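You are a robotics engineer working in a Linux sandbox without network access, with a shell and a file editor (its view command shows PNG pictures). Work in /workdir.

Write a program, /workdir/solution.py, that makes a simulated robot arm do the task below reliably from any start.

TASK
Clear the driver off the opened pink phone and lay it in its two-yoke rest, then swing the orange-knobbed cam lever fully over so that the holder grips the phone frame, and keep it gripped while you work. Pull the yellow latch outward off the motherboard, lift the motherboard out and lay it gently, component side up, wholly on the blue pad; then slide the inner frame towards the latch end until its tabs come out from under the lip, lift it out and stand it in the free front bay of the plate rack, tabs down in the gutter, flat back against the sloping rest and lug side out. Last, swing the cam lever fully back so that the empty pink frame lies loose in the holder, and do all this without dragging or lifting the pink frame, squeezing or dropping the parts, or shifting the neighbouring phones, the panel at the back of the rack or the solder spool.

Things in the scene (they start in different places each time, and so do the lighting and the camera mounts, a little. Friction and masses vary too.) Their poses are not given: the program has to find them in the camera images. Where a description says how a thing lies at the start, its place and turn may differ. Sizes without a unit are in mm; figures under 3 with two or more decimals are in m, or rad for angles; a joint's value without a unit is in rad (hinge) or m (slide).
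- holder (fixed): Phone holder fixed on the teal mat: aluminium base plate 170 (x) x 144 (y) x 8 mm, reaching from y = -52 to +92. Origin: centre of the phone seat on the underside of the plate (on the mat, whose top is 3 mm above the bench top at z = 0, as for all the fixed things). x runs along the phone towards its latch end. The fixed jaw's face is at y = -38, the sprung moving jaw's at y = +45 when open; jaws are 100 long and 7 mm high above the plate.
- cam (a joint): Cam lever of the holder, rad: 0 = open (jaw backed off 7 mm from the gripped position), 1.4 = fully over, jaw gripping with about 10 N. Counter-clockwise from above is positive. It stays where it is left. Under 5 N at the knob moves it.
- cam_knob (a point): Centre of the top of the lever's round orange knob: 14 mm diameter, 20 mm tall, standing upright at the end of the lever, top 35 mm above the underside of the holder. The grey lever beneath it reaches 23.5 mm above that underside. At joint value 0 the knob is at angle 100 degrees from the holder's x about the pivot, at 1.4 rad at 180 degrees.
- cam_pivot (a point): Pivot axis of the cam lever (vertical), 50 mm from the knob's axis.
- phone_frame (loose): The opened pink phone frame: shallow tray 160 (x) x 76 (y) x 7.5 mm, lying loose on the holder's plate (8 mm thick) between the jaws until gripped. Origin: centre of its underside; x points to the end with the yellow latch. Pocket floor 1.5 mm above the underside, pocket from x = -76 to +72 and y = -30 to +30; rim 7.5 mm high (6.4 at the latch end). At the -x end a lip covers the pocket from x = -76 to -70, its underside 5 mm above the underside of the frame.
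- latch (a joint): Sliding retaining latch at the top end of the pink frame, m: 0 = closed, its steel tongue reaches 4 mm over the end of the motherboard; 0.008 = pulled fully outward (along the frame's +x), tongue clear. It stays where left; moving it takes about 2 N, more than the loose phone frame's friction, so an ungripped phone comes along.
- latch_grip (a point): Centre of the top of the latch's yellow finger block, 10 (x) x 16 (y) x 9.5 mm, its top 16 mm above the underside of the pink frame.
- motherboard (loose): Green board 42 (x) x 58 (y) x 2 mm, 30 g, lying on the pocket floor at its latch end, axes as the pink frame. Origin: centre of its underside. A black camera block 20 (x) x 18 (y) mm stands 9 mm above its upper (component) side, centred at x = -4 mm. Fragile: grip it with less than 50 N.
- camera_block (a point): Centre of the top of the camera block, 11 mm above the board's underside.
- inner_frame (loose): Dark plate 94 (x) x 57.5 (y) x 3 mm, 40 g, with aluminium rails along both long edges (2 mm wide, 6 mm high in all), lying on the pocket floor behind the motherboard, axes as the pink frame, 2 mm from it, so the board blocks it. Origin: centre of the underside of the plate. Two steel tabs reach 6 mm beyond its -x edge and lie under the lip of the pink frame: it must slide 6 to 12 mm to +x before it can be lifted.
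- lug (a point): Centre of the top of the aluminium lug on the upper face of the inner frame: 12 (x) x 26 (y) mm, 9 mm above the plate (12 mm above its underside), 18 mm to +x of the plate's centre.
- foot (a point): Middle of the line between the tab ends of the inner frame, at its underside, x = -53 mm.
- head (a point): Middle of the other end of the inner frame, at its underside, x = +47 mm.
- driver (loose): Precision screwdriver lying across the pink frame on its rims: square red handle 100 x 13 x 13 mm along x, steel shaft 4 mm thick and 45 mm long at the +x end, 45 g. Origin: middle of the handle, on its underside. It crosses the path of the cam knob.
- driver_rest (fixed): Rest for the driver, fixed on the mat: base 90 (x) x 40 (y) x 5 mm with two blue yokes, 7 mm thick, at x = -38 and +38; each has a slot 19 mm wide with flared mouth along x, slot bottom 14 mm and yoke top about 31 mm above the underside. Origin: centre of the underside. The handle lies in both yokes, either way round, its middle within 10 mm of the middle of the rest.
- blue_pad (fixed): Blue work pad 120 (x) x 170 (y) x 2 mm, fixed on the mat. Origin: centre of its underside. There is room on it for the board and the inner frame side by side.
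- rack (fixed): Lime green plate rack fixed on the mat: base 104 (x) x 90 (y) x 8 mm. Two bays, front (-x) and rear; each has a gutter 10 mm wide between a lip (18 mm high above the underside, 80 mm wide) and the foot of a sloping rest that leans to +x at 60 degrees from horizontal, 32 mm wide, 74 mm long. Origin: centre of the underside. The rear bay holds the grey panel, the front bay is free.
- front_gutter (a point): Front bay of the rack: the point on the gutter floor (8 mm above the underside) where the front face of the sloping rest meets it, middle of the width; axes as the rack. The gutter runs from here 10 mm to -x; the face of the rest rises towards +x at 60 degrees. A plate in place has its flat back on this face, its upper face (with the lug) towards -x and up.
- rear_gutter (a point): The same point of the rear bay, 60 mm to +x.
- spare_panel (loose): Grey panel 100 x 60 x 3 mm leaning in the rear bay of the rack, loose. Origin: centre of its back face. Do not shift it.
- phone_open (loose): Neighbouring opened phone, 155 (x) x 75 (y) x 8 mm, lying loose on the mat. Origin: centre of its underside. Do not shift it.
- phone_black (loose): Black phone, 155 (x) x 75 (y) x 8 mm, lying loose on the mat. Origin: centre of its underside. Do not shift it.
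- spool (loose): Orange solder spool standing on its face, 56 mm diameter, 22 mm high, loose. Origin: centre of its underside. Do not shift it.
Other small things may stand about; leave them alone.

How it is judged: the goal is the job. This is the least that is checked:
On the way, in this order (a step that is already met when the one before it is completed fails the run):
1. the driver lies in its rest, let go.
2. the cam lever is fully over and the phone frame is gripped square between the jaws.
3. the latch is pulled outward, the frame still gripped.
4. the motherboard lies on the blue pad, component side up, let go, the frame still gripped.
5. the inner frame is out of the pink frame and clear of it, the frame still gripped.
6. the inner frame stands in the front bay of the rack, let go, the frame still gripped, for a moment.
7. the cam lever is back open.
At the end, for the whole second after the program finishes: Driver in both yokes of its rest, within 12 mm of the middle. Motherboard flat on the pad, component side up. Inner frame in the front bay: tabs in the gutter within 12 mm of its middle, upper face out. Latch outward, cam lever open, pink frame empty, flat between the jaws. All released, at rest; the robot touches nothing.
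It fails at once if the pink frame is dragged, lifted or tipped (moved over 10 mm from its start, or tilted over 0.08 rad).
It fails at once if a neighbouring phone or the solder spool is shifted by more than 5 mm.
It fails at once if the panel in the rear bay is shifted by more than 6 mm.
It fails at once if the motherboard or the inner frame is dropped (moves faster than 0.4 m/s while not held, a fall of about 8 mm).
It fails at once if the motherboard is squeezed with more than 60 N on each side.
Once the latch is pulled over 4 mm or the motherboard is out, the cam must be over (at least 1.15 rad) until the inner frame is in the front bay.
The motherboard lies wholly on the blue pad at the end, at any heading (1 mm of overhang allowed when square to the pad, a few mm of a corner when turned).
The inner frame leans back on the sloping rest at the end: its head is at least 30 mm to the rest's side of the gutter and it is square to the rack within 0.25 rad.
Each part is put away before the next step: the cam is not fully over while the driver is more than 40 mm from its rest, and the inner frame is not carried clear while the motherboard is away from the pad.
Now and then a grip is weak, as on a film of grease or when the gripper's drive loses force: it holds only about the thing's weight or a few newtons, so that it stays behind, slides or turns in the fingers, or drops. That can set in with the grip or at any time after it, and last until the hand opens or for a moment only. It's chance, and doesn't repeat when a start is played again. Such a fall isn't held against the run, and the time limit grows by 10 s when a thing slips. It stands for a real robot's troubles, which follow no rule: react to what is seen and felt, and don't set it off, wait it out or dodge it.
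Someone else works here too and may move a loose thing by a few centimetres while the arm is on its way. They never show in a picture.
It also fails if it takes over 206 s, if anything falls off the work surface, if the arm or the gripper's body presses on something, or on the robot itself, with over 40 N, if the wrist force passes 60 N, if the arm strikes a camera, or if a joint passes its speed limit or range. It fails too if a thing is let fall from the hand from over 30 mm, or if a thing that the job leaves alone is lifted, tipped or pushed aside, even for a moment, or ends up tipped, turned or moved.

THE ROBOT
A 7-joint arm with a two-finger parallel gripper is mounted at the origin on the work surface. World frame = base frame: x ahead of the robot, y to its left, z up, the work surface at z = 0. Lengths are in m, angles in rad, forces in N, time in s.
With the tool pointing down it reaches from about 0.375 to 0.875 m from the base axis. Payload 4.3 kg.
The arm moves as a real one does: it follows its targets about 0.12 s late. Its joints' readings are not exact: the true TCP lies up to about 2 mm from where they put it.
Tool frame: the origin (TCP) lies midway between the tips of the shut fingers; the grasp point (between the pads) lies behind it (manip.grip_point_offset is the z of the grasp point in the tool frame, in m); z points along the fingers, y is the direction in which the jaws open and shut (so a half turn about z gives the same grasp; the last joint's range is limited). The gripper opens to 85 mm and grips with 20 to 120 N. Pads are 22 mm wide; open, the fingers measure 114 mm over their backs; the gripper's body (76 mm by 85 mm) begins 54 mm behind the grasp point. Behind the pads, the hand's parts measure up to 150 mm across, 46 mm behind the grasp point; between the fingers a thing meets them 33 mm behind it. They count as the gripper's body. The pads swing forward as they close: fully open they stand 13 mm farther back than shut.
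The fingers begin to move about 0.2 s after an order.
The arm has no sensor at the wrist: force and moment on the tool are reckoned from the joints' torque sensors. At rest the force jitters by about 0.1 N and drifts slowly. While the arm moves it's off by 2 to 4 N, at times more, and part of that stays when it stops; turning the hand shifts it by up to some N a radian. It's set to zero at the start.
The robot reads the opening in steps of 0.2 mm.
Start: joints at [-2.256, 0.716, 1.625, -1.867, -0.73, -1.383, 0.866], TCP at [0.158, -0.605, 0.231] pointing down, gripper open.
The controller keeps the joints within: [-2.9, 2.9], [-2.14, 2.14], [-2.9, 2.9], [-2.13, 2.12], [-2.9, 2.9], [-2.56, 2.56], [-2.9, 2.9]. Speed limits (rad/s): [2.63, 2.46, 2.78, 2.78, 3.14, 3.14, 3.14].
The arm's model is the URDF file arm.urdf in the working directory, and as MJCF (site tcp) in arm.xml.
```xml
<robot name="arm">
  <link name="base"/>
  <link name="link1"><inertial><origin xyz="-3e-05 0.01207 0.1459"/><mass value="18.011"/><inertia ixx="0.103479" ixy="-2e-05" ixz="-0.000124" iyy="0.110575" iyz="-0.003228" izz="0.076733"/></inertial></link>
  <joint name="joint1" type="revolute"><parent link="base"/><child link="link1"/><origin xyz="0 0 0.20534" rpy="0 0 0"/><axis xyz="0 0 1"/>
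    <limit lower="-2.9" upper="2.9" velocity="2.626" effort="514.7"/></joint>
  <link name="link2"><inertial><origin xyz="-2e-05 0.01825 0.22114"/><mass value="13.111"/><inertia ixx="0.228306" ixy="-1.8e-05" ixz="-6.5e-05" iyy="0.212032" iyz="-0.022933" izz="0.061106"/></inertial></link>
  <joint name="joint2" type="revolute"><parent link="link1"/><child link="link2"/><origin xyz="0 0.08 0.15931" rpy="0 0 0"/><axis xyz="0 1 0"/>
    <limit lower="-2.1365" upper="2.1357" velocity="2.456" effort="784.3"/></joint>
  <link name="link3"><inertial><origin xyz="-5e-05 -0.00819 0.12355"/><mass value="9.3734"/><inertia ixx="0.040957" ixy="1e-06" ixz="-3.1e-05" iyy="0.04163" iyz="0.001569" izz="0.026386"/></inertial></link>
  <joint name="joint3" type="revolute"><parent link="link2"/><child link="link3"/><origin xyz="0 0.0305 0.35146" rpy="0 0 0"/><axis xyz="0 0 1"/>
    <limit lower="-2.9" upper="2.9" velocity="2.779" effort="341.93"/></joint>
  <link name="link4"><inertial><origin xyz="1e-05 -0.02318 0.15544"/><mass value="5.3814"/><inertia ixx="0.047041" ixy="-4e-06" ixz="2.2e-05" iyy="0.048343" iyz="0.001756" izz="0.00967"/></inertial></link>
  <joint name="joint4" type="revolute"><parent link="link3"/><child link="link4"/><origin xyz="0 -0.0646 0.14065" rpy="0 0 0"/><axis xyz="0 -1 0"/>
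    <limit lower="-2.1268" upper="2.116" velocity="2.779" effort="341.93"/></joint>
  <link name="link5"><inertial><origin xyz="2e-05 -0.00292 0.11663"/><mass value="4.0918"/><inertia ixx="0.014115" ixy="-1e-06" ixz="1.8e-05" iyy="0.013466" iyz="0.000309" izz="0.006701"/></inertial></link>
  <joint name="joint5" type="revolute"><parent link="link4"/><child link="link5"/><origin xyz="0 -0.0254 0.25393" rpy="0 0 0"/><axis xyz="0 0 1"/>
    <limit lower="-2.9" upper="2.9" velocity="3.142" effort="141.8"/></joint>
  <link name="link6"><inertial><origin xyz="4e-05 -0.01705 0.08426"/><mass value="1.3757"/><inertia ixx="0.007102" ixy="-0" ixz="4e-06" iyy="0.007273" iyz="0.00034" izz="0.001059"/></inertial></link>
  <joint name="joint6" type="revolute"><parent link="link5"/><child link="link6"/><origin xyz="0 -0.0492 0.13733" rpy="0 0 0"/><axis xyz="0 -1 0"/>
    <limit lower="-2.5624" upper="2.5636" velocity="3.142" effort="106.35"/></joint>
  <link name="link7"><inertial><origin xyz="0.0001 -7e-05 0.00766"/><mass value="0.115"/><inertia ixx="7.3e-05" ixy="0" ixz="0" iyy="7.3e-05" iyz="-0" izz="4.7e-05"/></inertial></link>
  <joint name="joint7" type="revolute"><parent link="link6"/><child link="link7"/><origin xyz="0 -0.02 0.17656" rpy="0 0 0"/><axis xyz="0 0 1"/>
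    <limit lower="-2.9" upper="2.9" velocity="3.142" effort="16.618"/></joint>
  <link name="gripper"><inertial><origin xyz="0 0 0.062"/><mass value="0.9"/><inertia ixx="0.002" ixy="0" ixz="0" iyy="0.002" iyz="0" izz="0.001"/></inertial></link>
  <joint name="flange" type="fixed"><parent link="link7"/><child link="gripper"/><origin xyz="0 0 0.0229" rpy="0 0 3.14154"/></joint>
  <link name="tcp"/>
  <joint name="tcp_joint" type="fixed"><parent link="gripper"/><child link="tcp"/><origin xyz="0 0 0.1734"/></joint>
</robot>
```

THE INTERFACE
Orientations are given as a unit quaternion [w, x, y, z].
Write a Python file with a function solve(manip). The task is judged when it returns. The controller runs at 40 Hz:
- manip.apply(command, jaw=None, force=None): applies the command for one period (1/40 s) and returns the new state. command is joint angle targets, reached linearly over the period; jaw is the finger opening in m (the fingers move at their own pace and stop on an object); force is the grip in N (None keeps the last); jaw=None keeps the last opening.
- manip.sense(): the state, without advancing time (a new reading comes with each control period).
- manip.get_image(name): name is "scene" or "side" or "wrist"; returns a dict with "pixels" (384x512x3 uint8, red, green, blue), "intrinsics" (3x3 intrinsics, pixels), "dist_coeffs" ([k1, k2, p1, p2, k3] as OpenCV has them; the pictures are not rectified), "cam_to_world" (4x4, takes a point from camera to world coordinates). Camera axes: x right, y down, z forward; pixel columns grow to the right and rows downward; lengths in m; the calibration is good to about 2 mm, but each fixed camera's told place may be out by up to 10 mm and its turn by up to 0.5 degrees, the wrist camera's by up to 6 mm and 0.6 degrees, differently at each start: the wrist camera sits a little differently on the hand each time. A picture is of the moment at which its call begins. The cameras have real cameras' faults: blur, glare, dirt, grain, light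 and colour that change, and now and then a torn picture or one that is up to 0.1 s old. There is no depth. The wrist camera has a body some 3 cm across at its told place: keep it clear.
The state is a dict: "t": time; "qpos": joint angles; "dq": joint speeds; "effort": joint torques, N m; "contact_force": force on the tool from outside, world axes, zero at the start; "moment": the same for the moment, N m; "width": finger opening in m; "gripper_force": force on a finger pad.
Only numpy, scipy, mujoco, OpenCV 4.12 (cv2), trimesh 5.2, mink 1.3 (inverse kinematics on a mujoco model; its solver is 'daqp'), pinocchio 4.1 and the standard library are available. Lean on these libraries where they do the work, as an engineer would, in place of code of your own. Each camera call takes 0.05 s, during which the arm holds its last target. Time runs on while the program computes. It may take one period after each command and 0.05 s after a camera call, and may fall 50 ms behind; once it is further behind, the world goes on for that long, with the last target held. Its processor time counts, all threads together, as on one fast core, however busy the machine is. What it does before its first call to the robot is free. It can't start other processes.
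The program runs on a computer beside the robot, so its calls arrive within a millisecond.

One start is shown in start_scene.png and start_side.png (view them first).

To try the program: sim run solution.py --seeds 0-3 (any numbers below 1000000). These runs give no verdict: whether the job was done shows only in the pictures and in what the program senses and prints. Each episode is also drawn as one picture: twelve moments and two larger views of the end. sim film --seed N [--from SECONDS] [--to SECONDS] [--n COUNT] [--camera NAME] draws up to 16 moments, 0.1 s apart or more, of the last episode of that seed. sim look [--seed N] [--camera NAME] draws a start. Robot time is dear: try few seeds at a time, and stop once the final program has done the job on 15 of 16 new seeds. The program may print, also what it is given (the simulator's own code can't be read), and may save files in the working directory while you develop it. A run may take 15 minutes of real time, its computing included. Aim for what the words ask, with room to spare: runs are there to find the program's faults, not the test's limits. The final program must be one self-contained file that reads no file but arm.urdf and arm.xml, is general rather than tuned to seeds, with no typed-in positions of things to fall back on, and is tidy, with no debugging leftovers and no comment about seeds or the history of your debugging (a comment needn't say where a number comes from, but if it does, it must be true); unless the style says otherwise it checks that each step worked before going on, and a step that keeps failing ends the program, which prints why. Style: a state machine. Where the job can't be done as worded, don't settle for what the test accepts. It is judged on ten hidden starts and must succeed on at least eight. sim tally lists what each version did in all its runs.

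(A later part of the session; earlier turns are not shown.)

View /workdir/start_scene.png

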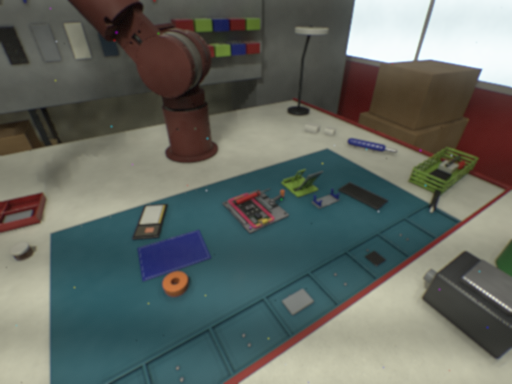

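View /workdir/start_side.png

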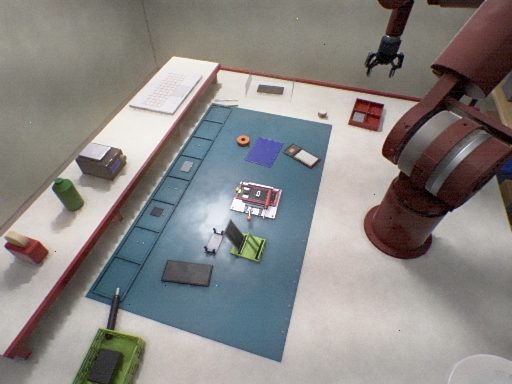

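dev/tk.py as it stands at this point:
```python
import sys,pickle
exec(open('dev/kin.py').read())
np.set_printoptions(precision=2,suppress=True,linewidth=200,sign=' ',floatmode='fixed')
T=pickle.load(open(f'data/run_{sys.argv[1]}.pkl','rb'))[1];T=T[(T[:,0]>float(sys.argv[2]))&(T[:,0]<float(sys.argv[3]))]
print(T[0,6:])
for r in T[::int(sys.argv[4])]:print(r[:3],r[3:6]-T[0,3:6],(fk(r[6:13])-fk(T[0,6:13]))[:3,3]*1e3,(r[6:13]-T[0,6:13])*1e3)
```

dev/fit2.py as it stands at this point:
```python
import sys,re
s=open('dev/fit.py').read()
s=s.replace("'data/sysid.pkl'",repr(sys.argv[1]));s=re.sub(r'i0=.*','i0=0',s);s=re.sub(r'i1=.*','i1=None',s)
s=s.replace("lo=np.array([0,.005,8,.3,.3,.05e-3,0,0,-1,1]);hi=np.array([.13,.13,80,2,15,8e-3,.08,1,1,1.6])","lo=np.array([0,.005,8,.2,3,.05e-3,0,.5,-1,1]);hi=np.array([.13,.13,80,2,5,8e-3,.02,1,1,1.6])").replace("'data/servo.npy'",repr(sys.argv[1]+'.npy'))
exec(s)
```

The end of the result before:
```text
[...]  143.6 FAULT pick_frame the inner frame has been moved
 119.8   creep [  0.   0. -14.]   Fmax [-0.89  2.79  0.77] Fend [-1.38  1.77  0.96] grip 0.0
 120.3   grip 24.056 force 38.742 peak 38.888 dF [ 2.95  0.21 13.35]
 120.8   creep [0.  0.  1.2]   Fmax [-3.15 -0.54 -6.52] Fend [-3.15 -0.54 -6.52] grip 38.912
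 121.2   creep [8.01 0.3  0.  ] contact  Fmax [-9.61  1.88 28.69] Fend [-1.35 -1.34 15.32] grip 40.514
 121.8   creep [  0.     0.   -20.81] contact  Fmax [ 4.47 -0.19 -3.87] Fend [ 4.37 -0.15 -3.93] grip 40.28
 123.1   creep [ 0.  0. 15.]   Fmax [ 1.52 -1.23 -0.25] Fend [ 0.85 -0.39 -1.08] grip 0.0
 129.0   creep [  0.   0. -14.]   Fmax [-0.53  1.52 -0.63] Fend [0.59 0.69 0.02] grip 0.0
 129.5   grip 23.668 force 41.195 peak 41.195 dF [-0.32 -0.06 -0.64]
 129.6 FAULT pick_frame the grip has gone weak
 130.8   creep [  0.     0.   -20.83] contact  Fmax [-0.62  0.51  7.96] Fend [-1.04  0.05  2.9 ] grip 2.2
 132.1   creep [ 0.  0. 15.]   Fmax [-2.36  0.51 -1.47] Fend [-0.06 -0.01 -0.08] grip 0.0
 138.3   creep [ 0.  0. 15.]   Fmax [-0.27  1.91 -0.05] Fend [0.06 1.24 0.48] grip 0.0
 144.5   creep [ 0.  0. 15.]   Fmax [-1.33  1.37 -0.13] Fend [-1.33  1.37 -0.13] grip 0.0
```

```bash
cd /workdir; python dev/tk.py 30 84.1 85.7 2; (cat src/1_arm.py; cat <<'E'
def solve(manip):
    import pickle,os
    np.set_printoptions(precision=2,suppress=True,linewidth=200,sign=' ',floatmode='fixed')
    log=[];P=[]
    class W:
        sense=staticmethod(manip.sense)
        def apply(s,q,**k):
            st=manip.apply(q,**k);log.append((a.q.copy(),q.copy(),st));P.append(a.servo.push);return st
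    a=Arm(W());a.swing(at(600,0,120,.1,.6)@DOWN);a.move(at(610,0,70,.1,.64)@DOWN);a.wait(1.);log.clear();P.clear();a.wait(.2)
    for d,v,w in [((0,0,-14),12,.5),((0,0,1.2),3.5,0),((9,1,0),6,.2),((0,0,12),12,.2),((-9,-5,-5),6,.3),((0,5,5),6,.3),((9,0,-5),6,.3)]: a.creep(at(*d)@a.pose,v,50);a.wait(w)
    pickle.dump(log,open(f'data/lean.pkl','wb'));j=[1,3,5];q0=log[70][0]
    for (r,c,s),p in list(zip(log,P))[50:120:2]:print((r-q0)[j]*1e3,(c-r)[j]*1e3,(s['qpos']-q0)[j]*1e3,p[j]*1e3,s['effort'][j])
E
) > dev/p3.py; sim run dev/p3.py --seeds 30; python dev/fit2.py data/lean.pkl; python -c "
import pickle,glob
for f in ['data/sysid.pkl','data/lean.pkl']+glob.glob('data/sys_*.pkl')[:1]:print(f,pickle.load(open(f,'rb'))[-1][2]['effort'].round(1))"
```

```text
[ 0.09  1.30 -0.03 -0.70  0.03 -1.73  0.00]
[ 84.12  34.92   0.00] [ 0.00  0.00  0.00] [ 0.00  0.00  0.00] [ 0.00  0.00  0.00  0.00  0.00  0.00  0.00]
[ 84.17  34.92   0.00] [ 0.29  0.06 -0.56] [-0.07  0.01 -0.62] [ 0.02  0.79  0.01  0.00  0.01  0.64  0.01]
[ 84.22  34.92   0.00] [ 0.32  0.11 -0.42] [-0.13 -0.01 -1.06] [ 0.00  1.36  0.00  0.01 -0.00  1.07 -0.02]
[ 84.28  34.92   0.00] [-0.06 -0.14 -0.98] [-0.23 -0.02 -1.29] [ 0.01  1.63  0.01 -0.13  0.00  1.26  0.02]
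[ 84.33  34.92   0.00] [-0.31 -0.02 -0.82] [-0.41 -0.05 -1.44] [-0.00  1.76 -0.01 -0.48  0.01  1.35  0.00]
[ 84.38  34.92   0.00] [-0.10 -0.19 -1.05] [-0.56 -0.05 -1.50] [ 0.01  1.76 -0.00 -0.82  0.02  1.38 -0.01]
[ 84.42  34.92   0.00] [-0.23 -0.19 -1.34] [-0.65 -0.06 -1.54] [ 0.01  1.77 -0.00 -1.01 -0.00  1.41 -0.01]
[ 84.47  34.92   0.00] [-0.24 -0.35 -1.38] [-0.65 -0.08 -1.54] [-0.00  1.77 -0.02 -1.04  0.00  1.44 -0.01]
[ 84.53  29.10   0.00] [-0.33 -0.32 -1.50] [-0.64 -0.06 -1.54] [-0.00  1.76  0.01 -1.03  0.01  1.43  0.01]
[ 84.58  23.86  38.77] [ 0.73 -0.03  9.06] [-0.61 -0.06 -1.43] [ 0.01  1.64 -0.01 -0.98 -0.01  1.32  0.02]
[ 84.62  23.86  38.72] [  2.01   0.32  11.17] [-0.63 -0.07 -1.46] [ 0.03  1.68 -0.02 -0.98 -0.02  1.33  0.01]
[ 84.67  23.86  38.78] [  2.13   0.38  11.62] [-0.62 -0.08 -1.46] [ 0.02  1.68 -0.04 -0.99 -0.02  1.35  0.00]
[ 84.72  23.86  38.78] [  2.20   0.41  11.75] [-0.64 -0.08 -1.47] [ 0.01  1.70 -0.04 -1.00 -0.02  1.34 -0.00]
[ 84.78  23.86  38.78] [  2.29   0.37  11.79] [-0.63 -0.08 -1.45] [ 0.01  1.67 -0.01 -1.00 -0.03  1.34  0.00]
[ 84.83  23.86  38.78] [  2.39   0.45  11.77] [-0.64 -0.09 -1.47] [-0.01  1.70 -0.03 -1.00 -0.01  1.33  0.01]
[ 84.88  23.86  38.78] [  2.25   0.37  11.71] [-0.62 -0.07 -1.45] [ 0.02  1.67 -0.03 -0.98 -0.02  1.33 -0.01]
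[ 84.92  23.86  38.64] [ 1.60  0.25  9.97] [-0.63 -0.08 -1.45] [-0.00  1.67 -0.03 -1.00 -0.01  1.33  0.01]
[ 84.97  23.86  38.86] [-0.39 -0.18  6.25] [-0.60 -0.07 -1.41] [-0.00  1.58 -0.01 -1.02 -0.01  1.37  0.01]
[ 85.03  23.86  38.87] [-0.32 -0.16  6.44] [-0.60 -0.07 -1.41] [ 0.01  1.58 -0.01 -1.02 -0.02  1.36  0.01]
[ 85.08  23.86  38.87] [-0.28 -0.27  6.31] [-0.60 -0.07 -1.39] [ 0.01  1.57 -0.03 -1.02 -0.01  1.34  0.00]
[ 85.12  23.86  38.87] [-0.30 -0.19  6.44] [-0.60 -0.08 -1.39] [ 0.00  1.57 -0.04 -1.02 -0.00  1.33 -0.01]
[ 85.17  23.86  38.87] [-0.37 -0.19  6.52] [-0.59 -0.08 -1.40] [-0.00  1.57 -0.02 -1.00 -0.01  1.36  0.01]
[ 85.22  23.86  38.87] [-0.31 -0.21  6.40] [-0.60 -0.08 -1.40] [-0.00  1.57 -0.01 -1.02 -0.02  1.36 -0.00]
[ 85.28  23.86  38.87] [-0.46 -0.25  6.51] [-0.59 -0.07 -1.39] [ 0.01  1.56 -0.01 -1.01 -0.01  1.36  0.00]
[ 85.33  23.86  38.87] [-0.47 -0.30  6.49] [-0.61 -0.06 -1.41] [ 0.01  1.59  0.01 -1.03 -0.02  1.35  0.00]
[ 85.38  23.86  39.36] [  1.95   0.32  11.63] [-0.62 -0.07 -1.45] [ 0.01  1.66 -0.02 -0.98 -0.01  1.34  0.01]
[ 85.42  23.86  41.65] [  1.93   2.43  35.92] [-0.62 -0.10 -1.71] [ 0.02  2.37 -0.09 -0.30 -0.03  1.05 -0.02]
[ 85.47  23.86  42.74] [  0.70   7.00  44.77] [-0.60 -0.16 -1.84] [ 0.06  2.73 -0.28  0.08 -0.01  0.96 -0.01]
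[ 85.53  23.86  42.71] [  9.36   6.51  42.26] [-0.71 -0.15 -1.81] [ 0.23  2.56 -0.45 -0.39 -0.01  1.13 -0.01]
[ 85.58  23.86  42.37] [  9.09   0.20  39.29] [-0.72 -0.07 -1.78] [ 0.56  2.24 -0.63 -1.01 -0.08  1.68  0.00]
[ 85.62  23.86  41.67] [ 8.29 -0.79 31.91] [-0.71 -0.06 -1.71] [ 0.75  2.10 -0.86 -1.17 -0.06  1.80  0.01]
[ 85.67  23.86  41.55] [  8.22   1.00  31.20] [-0.70 -0.09 -1.69] [ 0.79  2.09 -0.98 -1.17 -0.06  1.81  0.00]
seed 30: ran (17.87 s)
  peaks (forces smoothed over 0.04 s; joint_speed as a share of its limit): {'wrist_N': 0.91, 'joint_speed': 0.57}
  printed:
    [-1.51 -0.10 -1.40] [-0.01  1.31  0.06] [-3.14  1.76 -2.96] [ 2.55  3.53  3.60] [-119.95   40.26    3.58]
    [-0.75 -0.05 -0.70] [-0.01  1.02  0.05] [-2.41  1.77 -2.26] [ 2.55  3.21  3.60] [-119.74   38.67    3.66]
    [ 0.00  0.00  0.00] [-0.00  0.79  0.04] [-1.66  1.77 -1.54] [ 2.55  2.86  3.60] [-119.61   37.09    3.68]
    [ 0.00  0.00  0.00] [-0.60  0.58 -0.11] [-0.92  1.76 -0.88] [ 2.56  2.53  3.59] [-125.99   35.47    3.49]
    [ 0.00  0.00  0.00] [-0.27  0.47  0.03] [-0.40  1.77 -0.37] [ 2.52  2.24  3.59] [-127.36   33.69    3.48]
    [ 0.00  0.00  0.00] [-0.06  0.38  0.06] [-0.11  1.76 -0.17] [ 2.44  1.87  3.54] [-125.00   32.17    3.64]
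    [ 0.00  0.00  0.00] [ 0.06  0.30  0.06] [-0.01  1.76 -0.09] [ 2.41  1.52  3.57] [-122.62   30.53    3.69]
    [ 0.00  0.00  0.00] [ 0.12  0.24  0.05] [-0.00  1.74 -0.04] [ 2.41  1.20  3.59] [-121.26   28.76    3.62]
    [ 0.00  0.00  0.00] [ 0.14  0.19  0.04] [ 0.01  1.76  0.01] [ 2.45  0.85  3.58] [-120.93   27.07    3.65]
    [ 0.00  0.00  0.00] [ 0.15  0.15  0.03] [-0.01  1.77 -0.01] [ 2.46  0.50  3.57] [-120.78   25.41    3.62]
    [ 0.00  0.00  0.00] [ 0.14  0.11  0.03] [ 0.01  1.77  0.01] [ 2.48  0.12  3.56] [-120.79   23.68    3.67]
    [ 0.00  0.00  0.00] [ 0.12  0.09  0.02] [-0.01  1.76  0.04] [ 2.48 -0.22  3.54] [-120.97   22.04    3.60]
    [ 0.00  0.00  0.00] [ 0.10  0.07  0.02] [ 0.01  1.78  0.02] [ 2.48 -0.57  3.56] [-121.16   20.26    3.64]
    [ 0.00  0.00  0.00] [ 0.08  0.05  0.01] [ 0.00  1.75  0.03] [ 2.47 -0.91  3.56] [-121.18   18.55    3.61]
    [ 0.00  0.00  0.00] [ 0.06  0.04  0.01] [-0.00  1.77  0.03] [ 2.51 -1.26  3.55] [-121.13   16.94    3.66]
    [ 0.00  0.00  0.00] [ 0.05  0.03  0.01] [-0.00  1.76  0.02] [ 2.50 -1.63  3.55] [-121.12   15.18    3.64]
    [-0.11 -0.01 -0.11] [ -5.13   0.01 -14.40] [-0.00  1.76  0.02] [-2.55 -1.99 -3.60] [-125.89   13.44    2.95]
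    [-0.34 -0.02 -0.32] [-4.55  0.02 -6.82] [-0.01  1.76  0.02] [-2.56 -2.33 -3.60] [-171.22   11.62   -5.30]
    [-0.57 -0.04 -0.53] [-3.86  0.02 -4.16] [ 0.02  1.75  0.01] [-2.65 -2.67 -3.70] [-182.25    9.85   -7.55]
    [-0.80 -0.05 -0.74] [-3.17  0.01 -2.98] [ 0.00  1.77  0.02] [-2.85 -3.06 -3.89] [-185.67    8.04   -8.14]
    [-1.03 -0.07 -0.96] [-2.53  0.01 -2.30] [-0.08  1.77  0.01] [-3.06 -3.42 -4.16] [-185.30    6.29   -8.45]
    [-1.26 -0.08 -1.17] [-1.98  0.01 -1.83] [-0.29  1.75 -0.39] [-3.06 -3.80 -4.32] [-184.23    4.50   -7.68]
    [-1.48 -0.10 -1.38] [-1.51  0.01 -1.47] [-0.60  1.76 -1.03] [-2.55 -4.17 -3.60] [-183.02    3.01   -7.08]
    [-1.48 -0.10 -1.38] [-0.95  0.02 -1.14] [-0.96  1.47 -1.32] [-2.50 -4.45 -3.52] [-179.54    4.50   -7.13]
    [-1.48 -0.10 -1.38] [-0.75  0.01 -0.96] [-1.27  0.95 -1.34] [-2.37 -4.31 -3.52] [-178.24    6.30   -7.31]
    [-1.48 -0.10 -1.38] [-0.57  0.00 -0.78] [-1.48  0.45 -1.32] [-2.23 -3.97 -3.62] [-178.61    7.55   -7.48]
    [-1.05  0.91 -1.96] [ 5.09 13.33 -1.06] [-1.60  0.10 -1.33] [ 2.55  4.10 -3.60] [-174.37   11.65   -7.53]
    [-0.18  2.93 -3.10] [ 4.29  8.34 -0.53] [-1.59  0.08 -1.32] [ 2.61  4.22 -3.62] [-122.82   49.48   -8.44]
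    [ 0.70  4.96 -4.26] [ 3.51  5.49 -0.33] [-1.52  0.43 -1.88] [ 2.98  4.92 -3.99] [-110.66   56.72   -8.01]
    [ 1.57  7.00 -5.41] [ 2.79  3.79 -0.24] [-1.10  1.80 -3.10] [ 3.06  4.92 -3.82] [-111.40   54.33   -7.48]
    [ 2.45  9.04 -6.57] [ 2.17  2.72 -0.19] [-0.34  3.83 -4.30] [ 3.06  4.92 -3.53] [-113.90   51.05   -7.39]
    [ 3.34 11.09 -7.73] [ 1.65  2.00 -0.15] [ 0.62  6.15 -5.31] [ 3.06  4.73 -3.44] [-116.40   48.99   -7.42]
    [ 4.22 13.14 -8.90] [ 1.23  1.50 -0.12] [ 1.69  8.44 -6.32] [ 2.55  4.10 -3.60] [-118.55   48.20   -7.58]
    [  5.11  15.20 -10.06] [ 0.90  1.15 -0.10] [ 2.78 10.62 -7.45] [ 2.55  4.10 -3.60] [-120.45   48.26   -7.62]
    [  6.00  17.27 -11.24] [ 0.64  0.88 -0.08] [ 3.88 12.70 -8.63] [ 2.55  4.10 -3.60] [-121.28   48.65   -7.58]
seed 30 drawn, picture: /workdir/pics/film_34_30.png
1 run
[0.025]
['delay', 'tau', 'w', 'zeta', 'ki', 'c', 'b', 'ff', 'z0', 'stat']
[[ 0.002  0.108  9.328  0.52   3.588  2.927  0.     1.    -0.125  1.193]
 [ 0.036  0.079 12.921  0.505  3.961  2.674  0.004  0.931  0.771  1.159]
 [ 0.09   0.093 25.092  1.094  4.387  2.78   0.011  0.774  0.442  1.255]
 [ 0.037  0.078 16.522  0.399  3.972  4.281  0.005  0.911  0.583  1.177]
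 [ 0.05   0.068 41.406  0.623  3.996  2.993  0.003  0.894  1.     1.24 ]
 [ 0.038  0.078 27.731  0.344  4.013  3.679  0.004  0.902 -0.959  1.164]
 [ 0.031  0.083 31.815  0.203  3.85   1.693  0.001  0.706  0.999  1.018]] [0.161 0.105 0.101 0.105 0.141 0.101 0.125]
data/sysid.pkl [  -7.8 -133.9  -24.4   46.9   -6.5   -3.7    0.9]
data/lean.pkl [ -22.8 -121.9  -16.3   48.9    2.7   -7.5    0.8]
data/sys_328836.pkl [-25.3 -74.6  -4.3  39.4  -7.9  -5.5   0.9]
```

```bash
cd /workdir; cat > dev/g.py <<'E'
import pickle,glob,mujoco,numpy as np
np.set_printoptions(precision=2,suppress=True,linewidth=200)
m=mujoco.MjModel.from_xml_path('arm.xml');d=mujoco.MjData(m);KP=np.array([514.7,784.3,341.93,341.93,141.8,106.35,16.618])/.06
for f in ['data/sysid.pkl','data/lean.pkl']+glob.glob('data/sys_*.pkl'):
    L=pickle.load(open(f,'rb'));E=[]
    for l in L:d.qpos[:]=l[2]['qpos'];mujoco.mj_forward(m,d);E.append((l[2]['effort']-d.qfrc_bias)/KP*1e3)
    E=np.array(E);V=np.gradient(np.array([l[2]['qpos'] for l in L]),axis=0)*40;print(f)
    g=lambda s:np.array([np.median(E[k,j]) if (k:=(s*V[:,j]>.003)&(s*V[:,j]<.05)).any() else np.nan for j in range(7)])
    print(' mid',(g(1)+g(-1))/2,'c',(g(1)-g(-1))/2,'noise',np.median(abs(np.diff(E,2,axis=0)),0))
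E
python dev/g.py
```

```text
data/sysid.pkl
 mid [ 0.29 -0.12  0.36  0.71  0.4   1.14  0.85] c [2.64 2.28 2.35 3.49 2.56 3.07 2.41] noise [0.02 0.01 0.02 0.03 0.04 0.06 0.23]
data/lean.pkl
 mid [0.08 0.01 0.06 0.07 0.13 0.12 0.75] c [2.77 2.38 2.34 3.78 2.72 3.15 2.48] noise [0.02 0.01 0.01 0.02 0.03 0.04 0.25]
data/sys_328836.pkl
 mid [-0.31  0.06 -0.44 -0.19 -0.19  0.    1.56] c [2.72 2.19 2.42 3.61 2.7  3.13 2.27] noise [0.01 0.02 0.02 0.03 0.04 0.05 0.26]
data/sys_326997.pkl
 mid [-0.05  0.01 -0.1  -0.05 -0.05  0.    0.08] c [2.75 2.21 2.38 3.64 2.72 3.07 2.32] noise [0.02 0.01 0.02 0.02 0.04 0.05 0.25]
```

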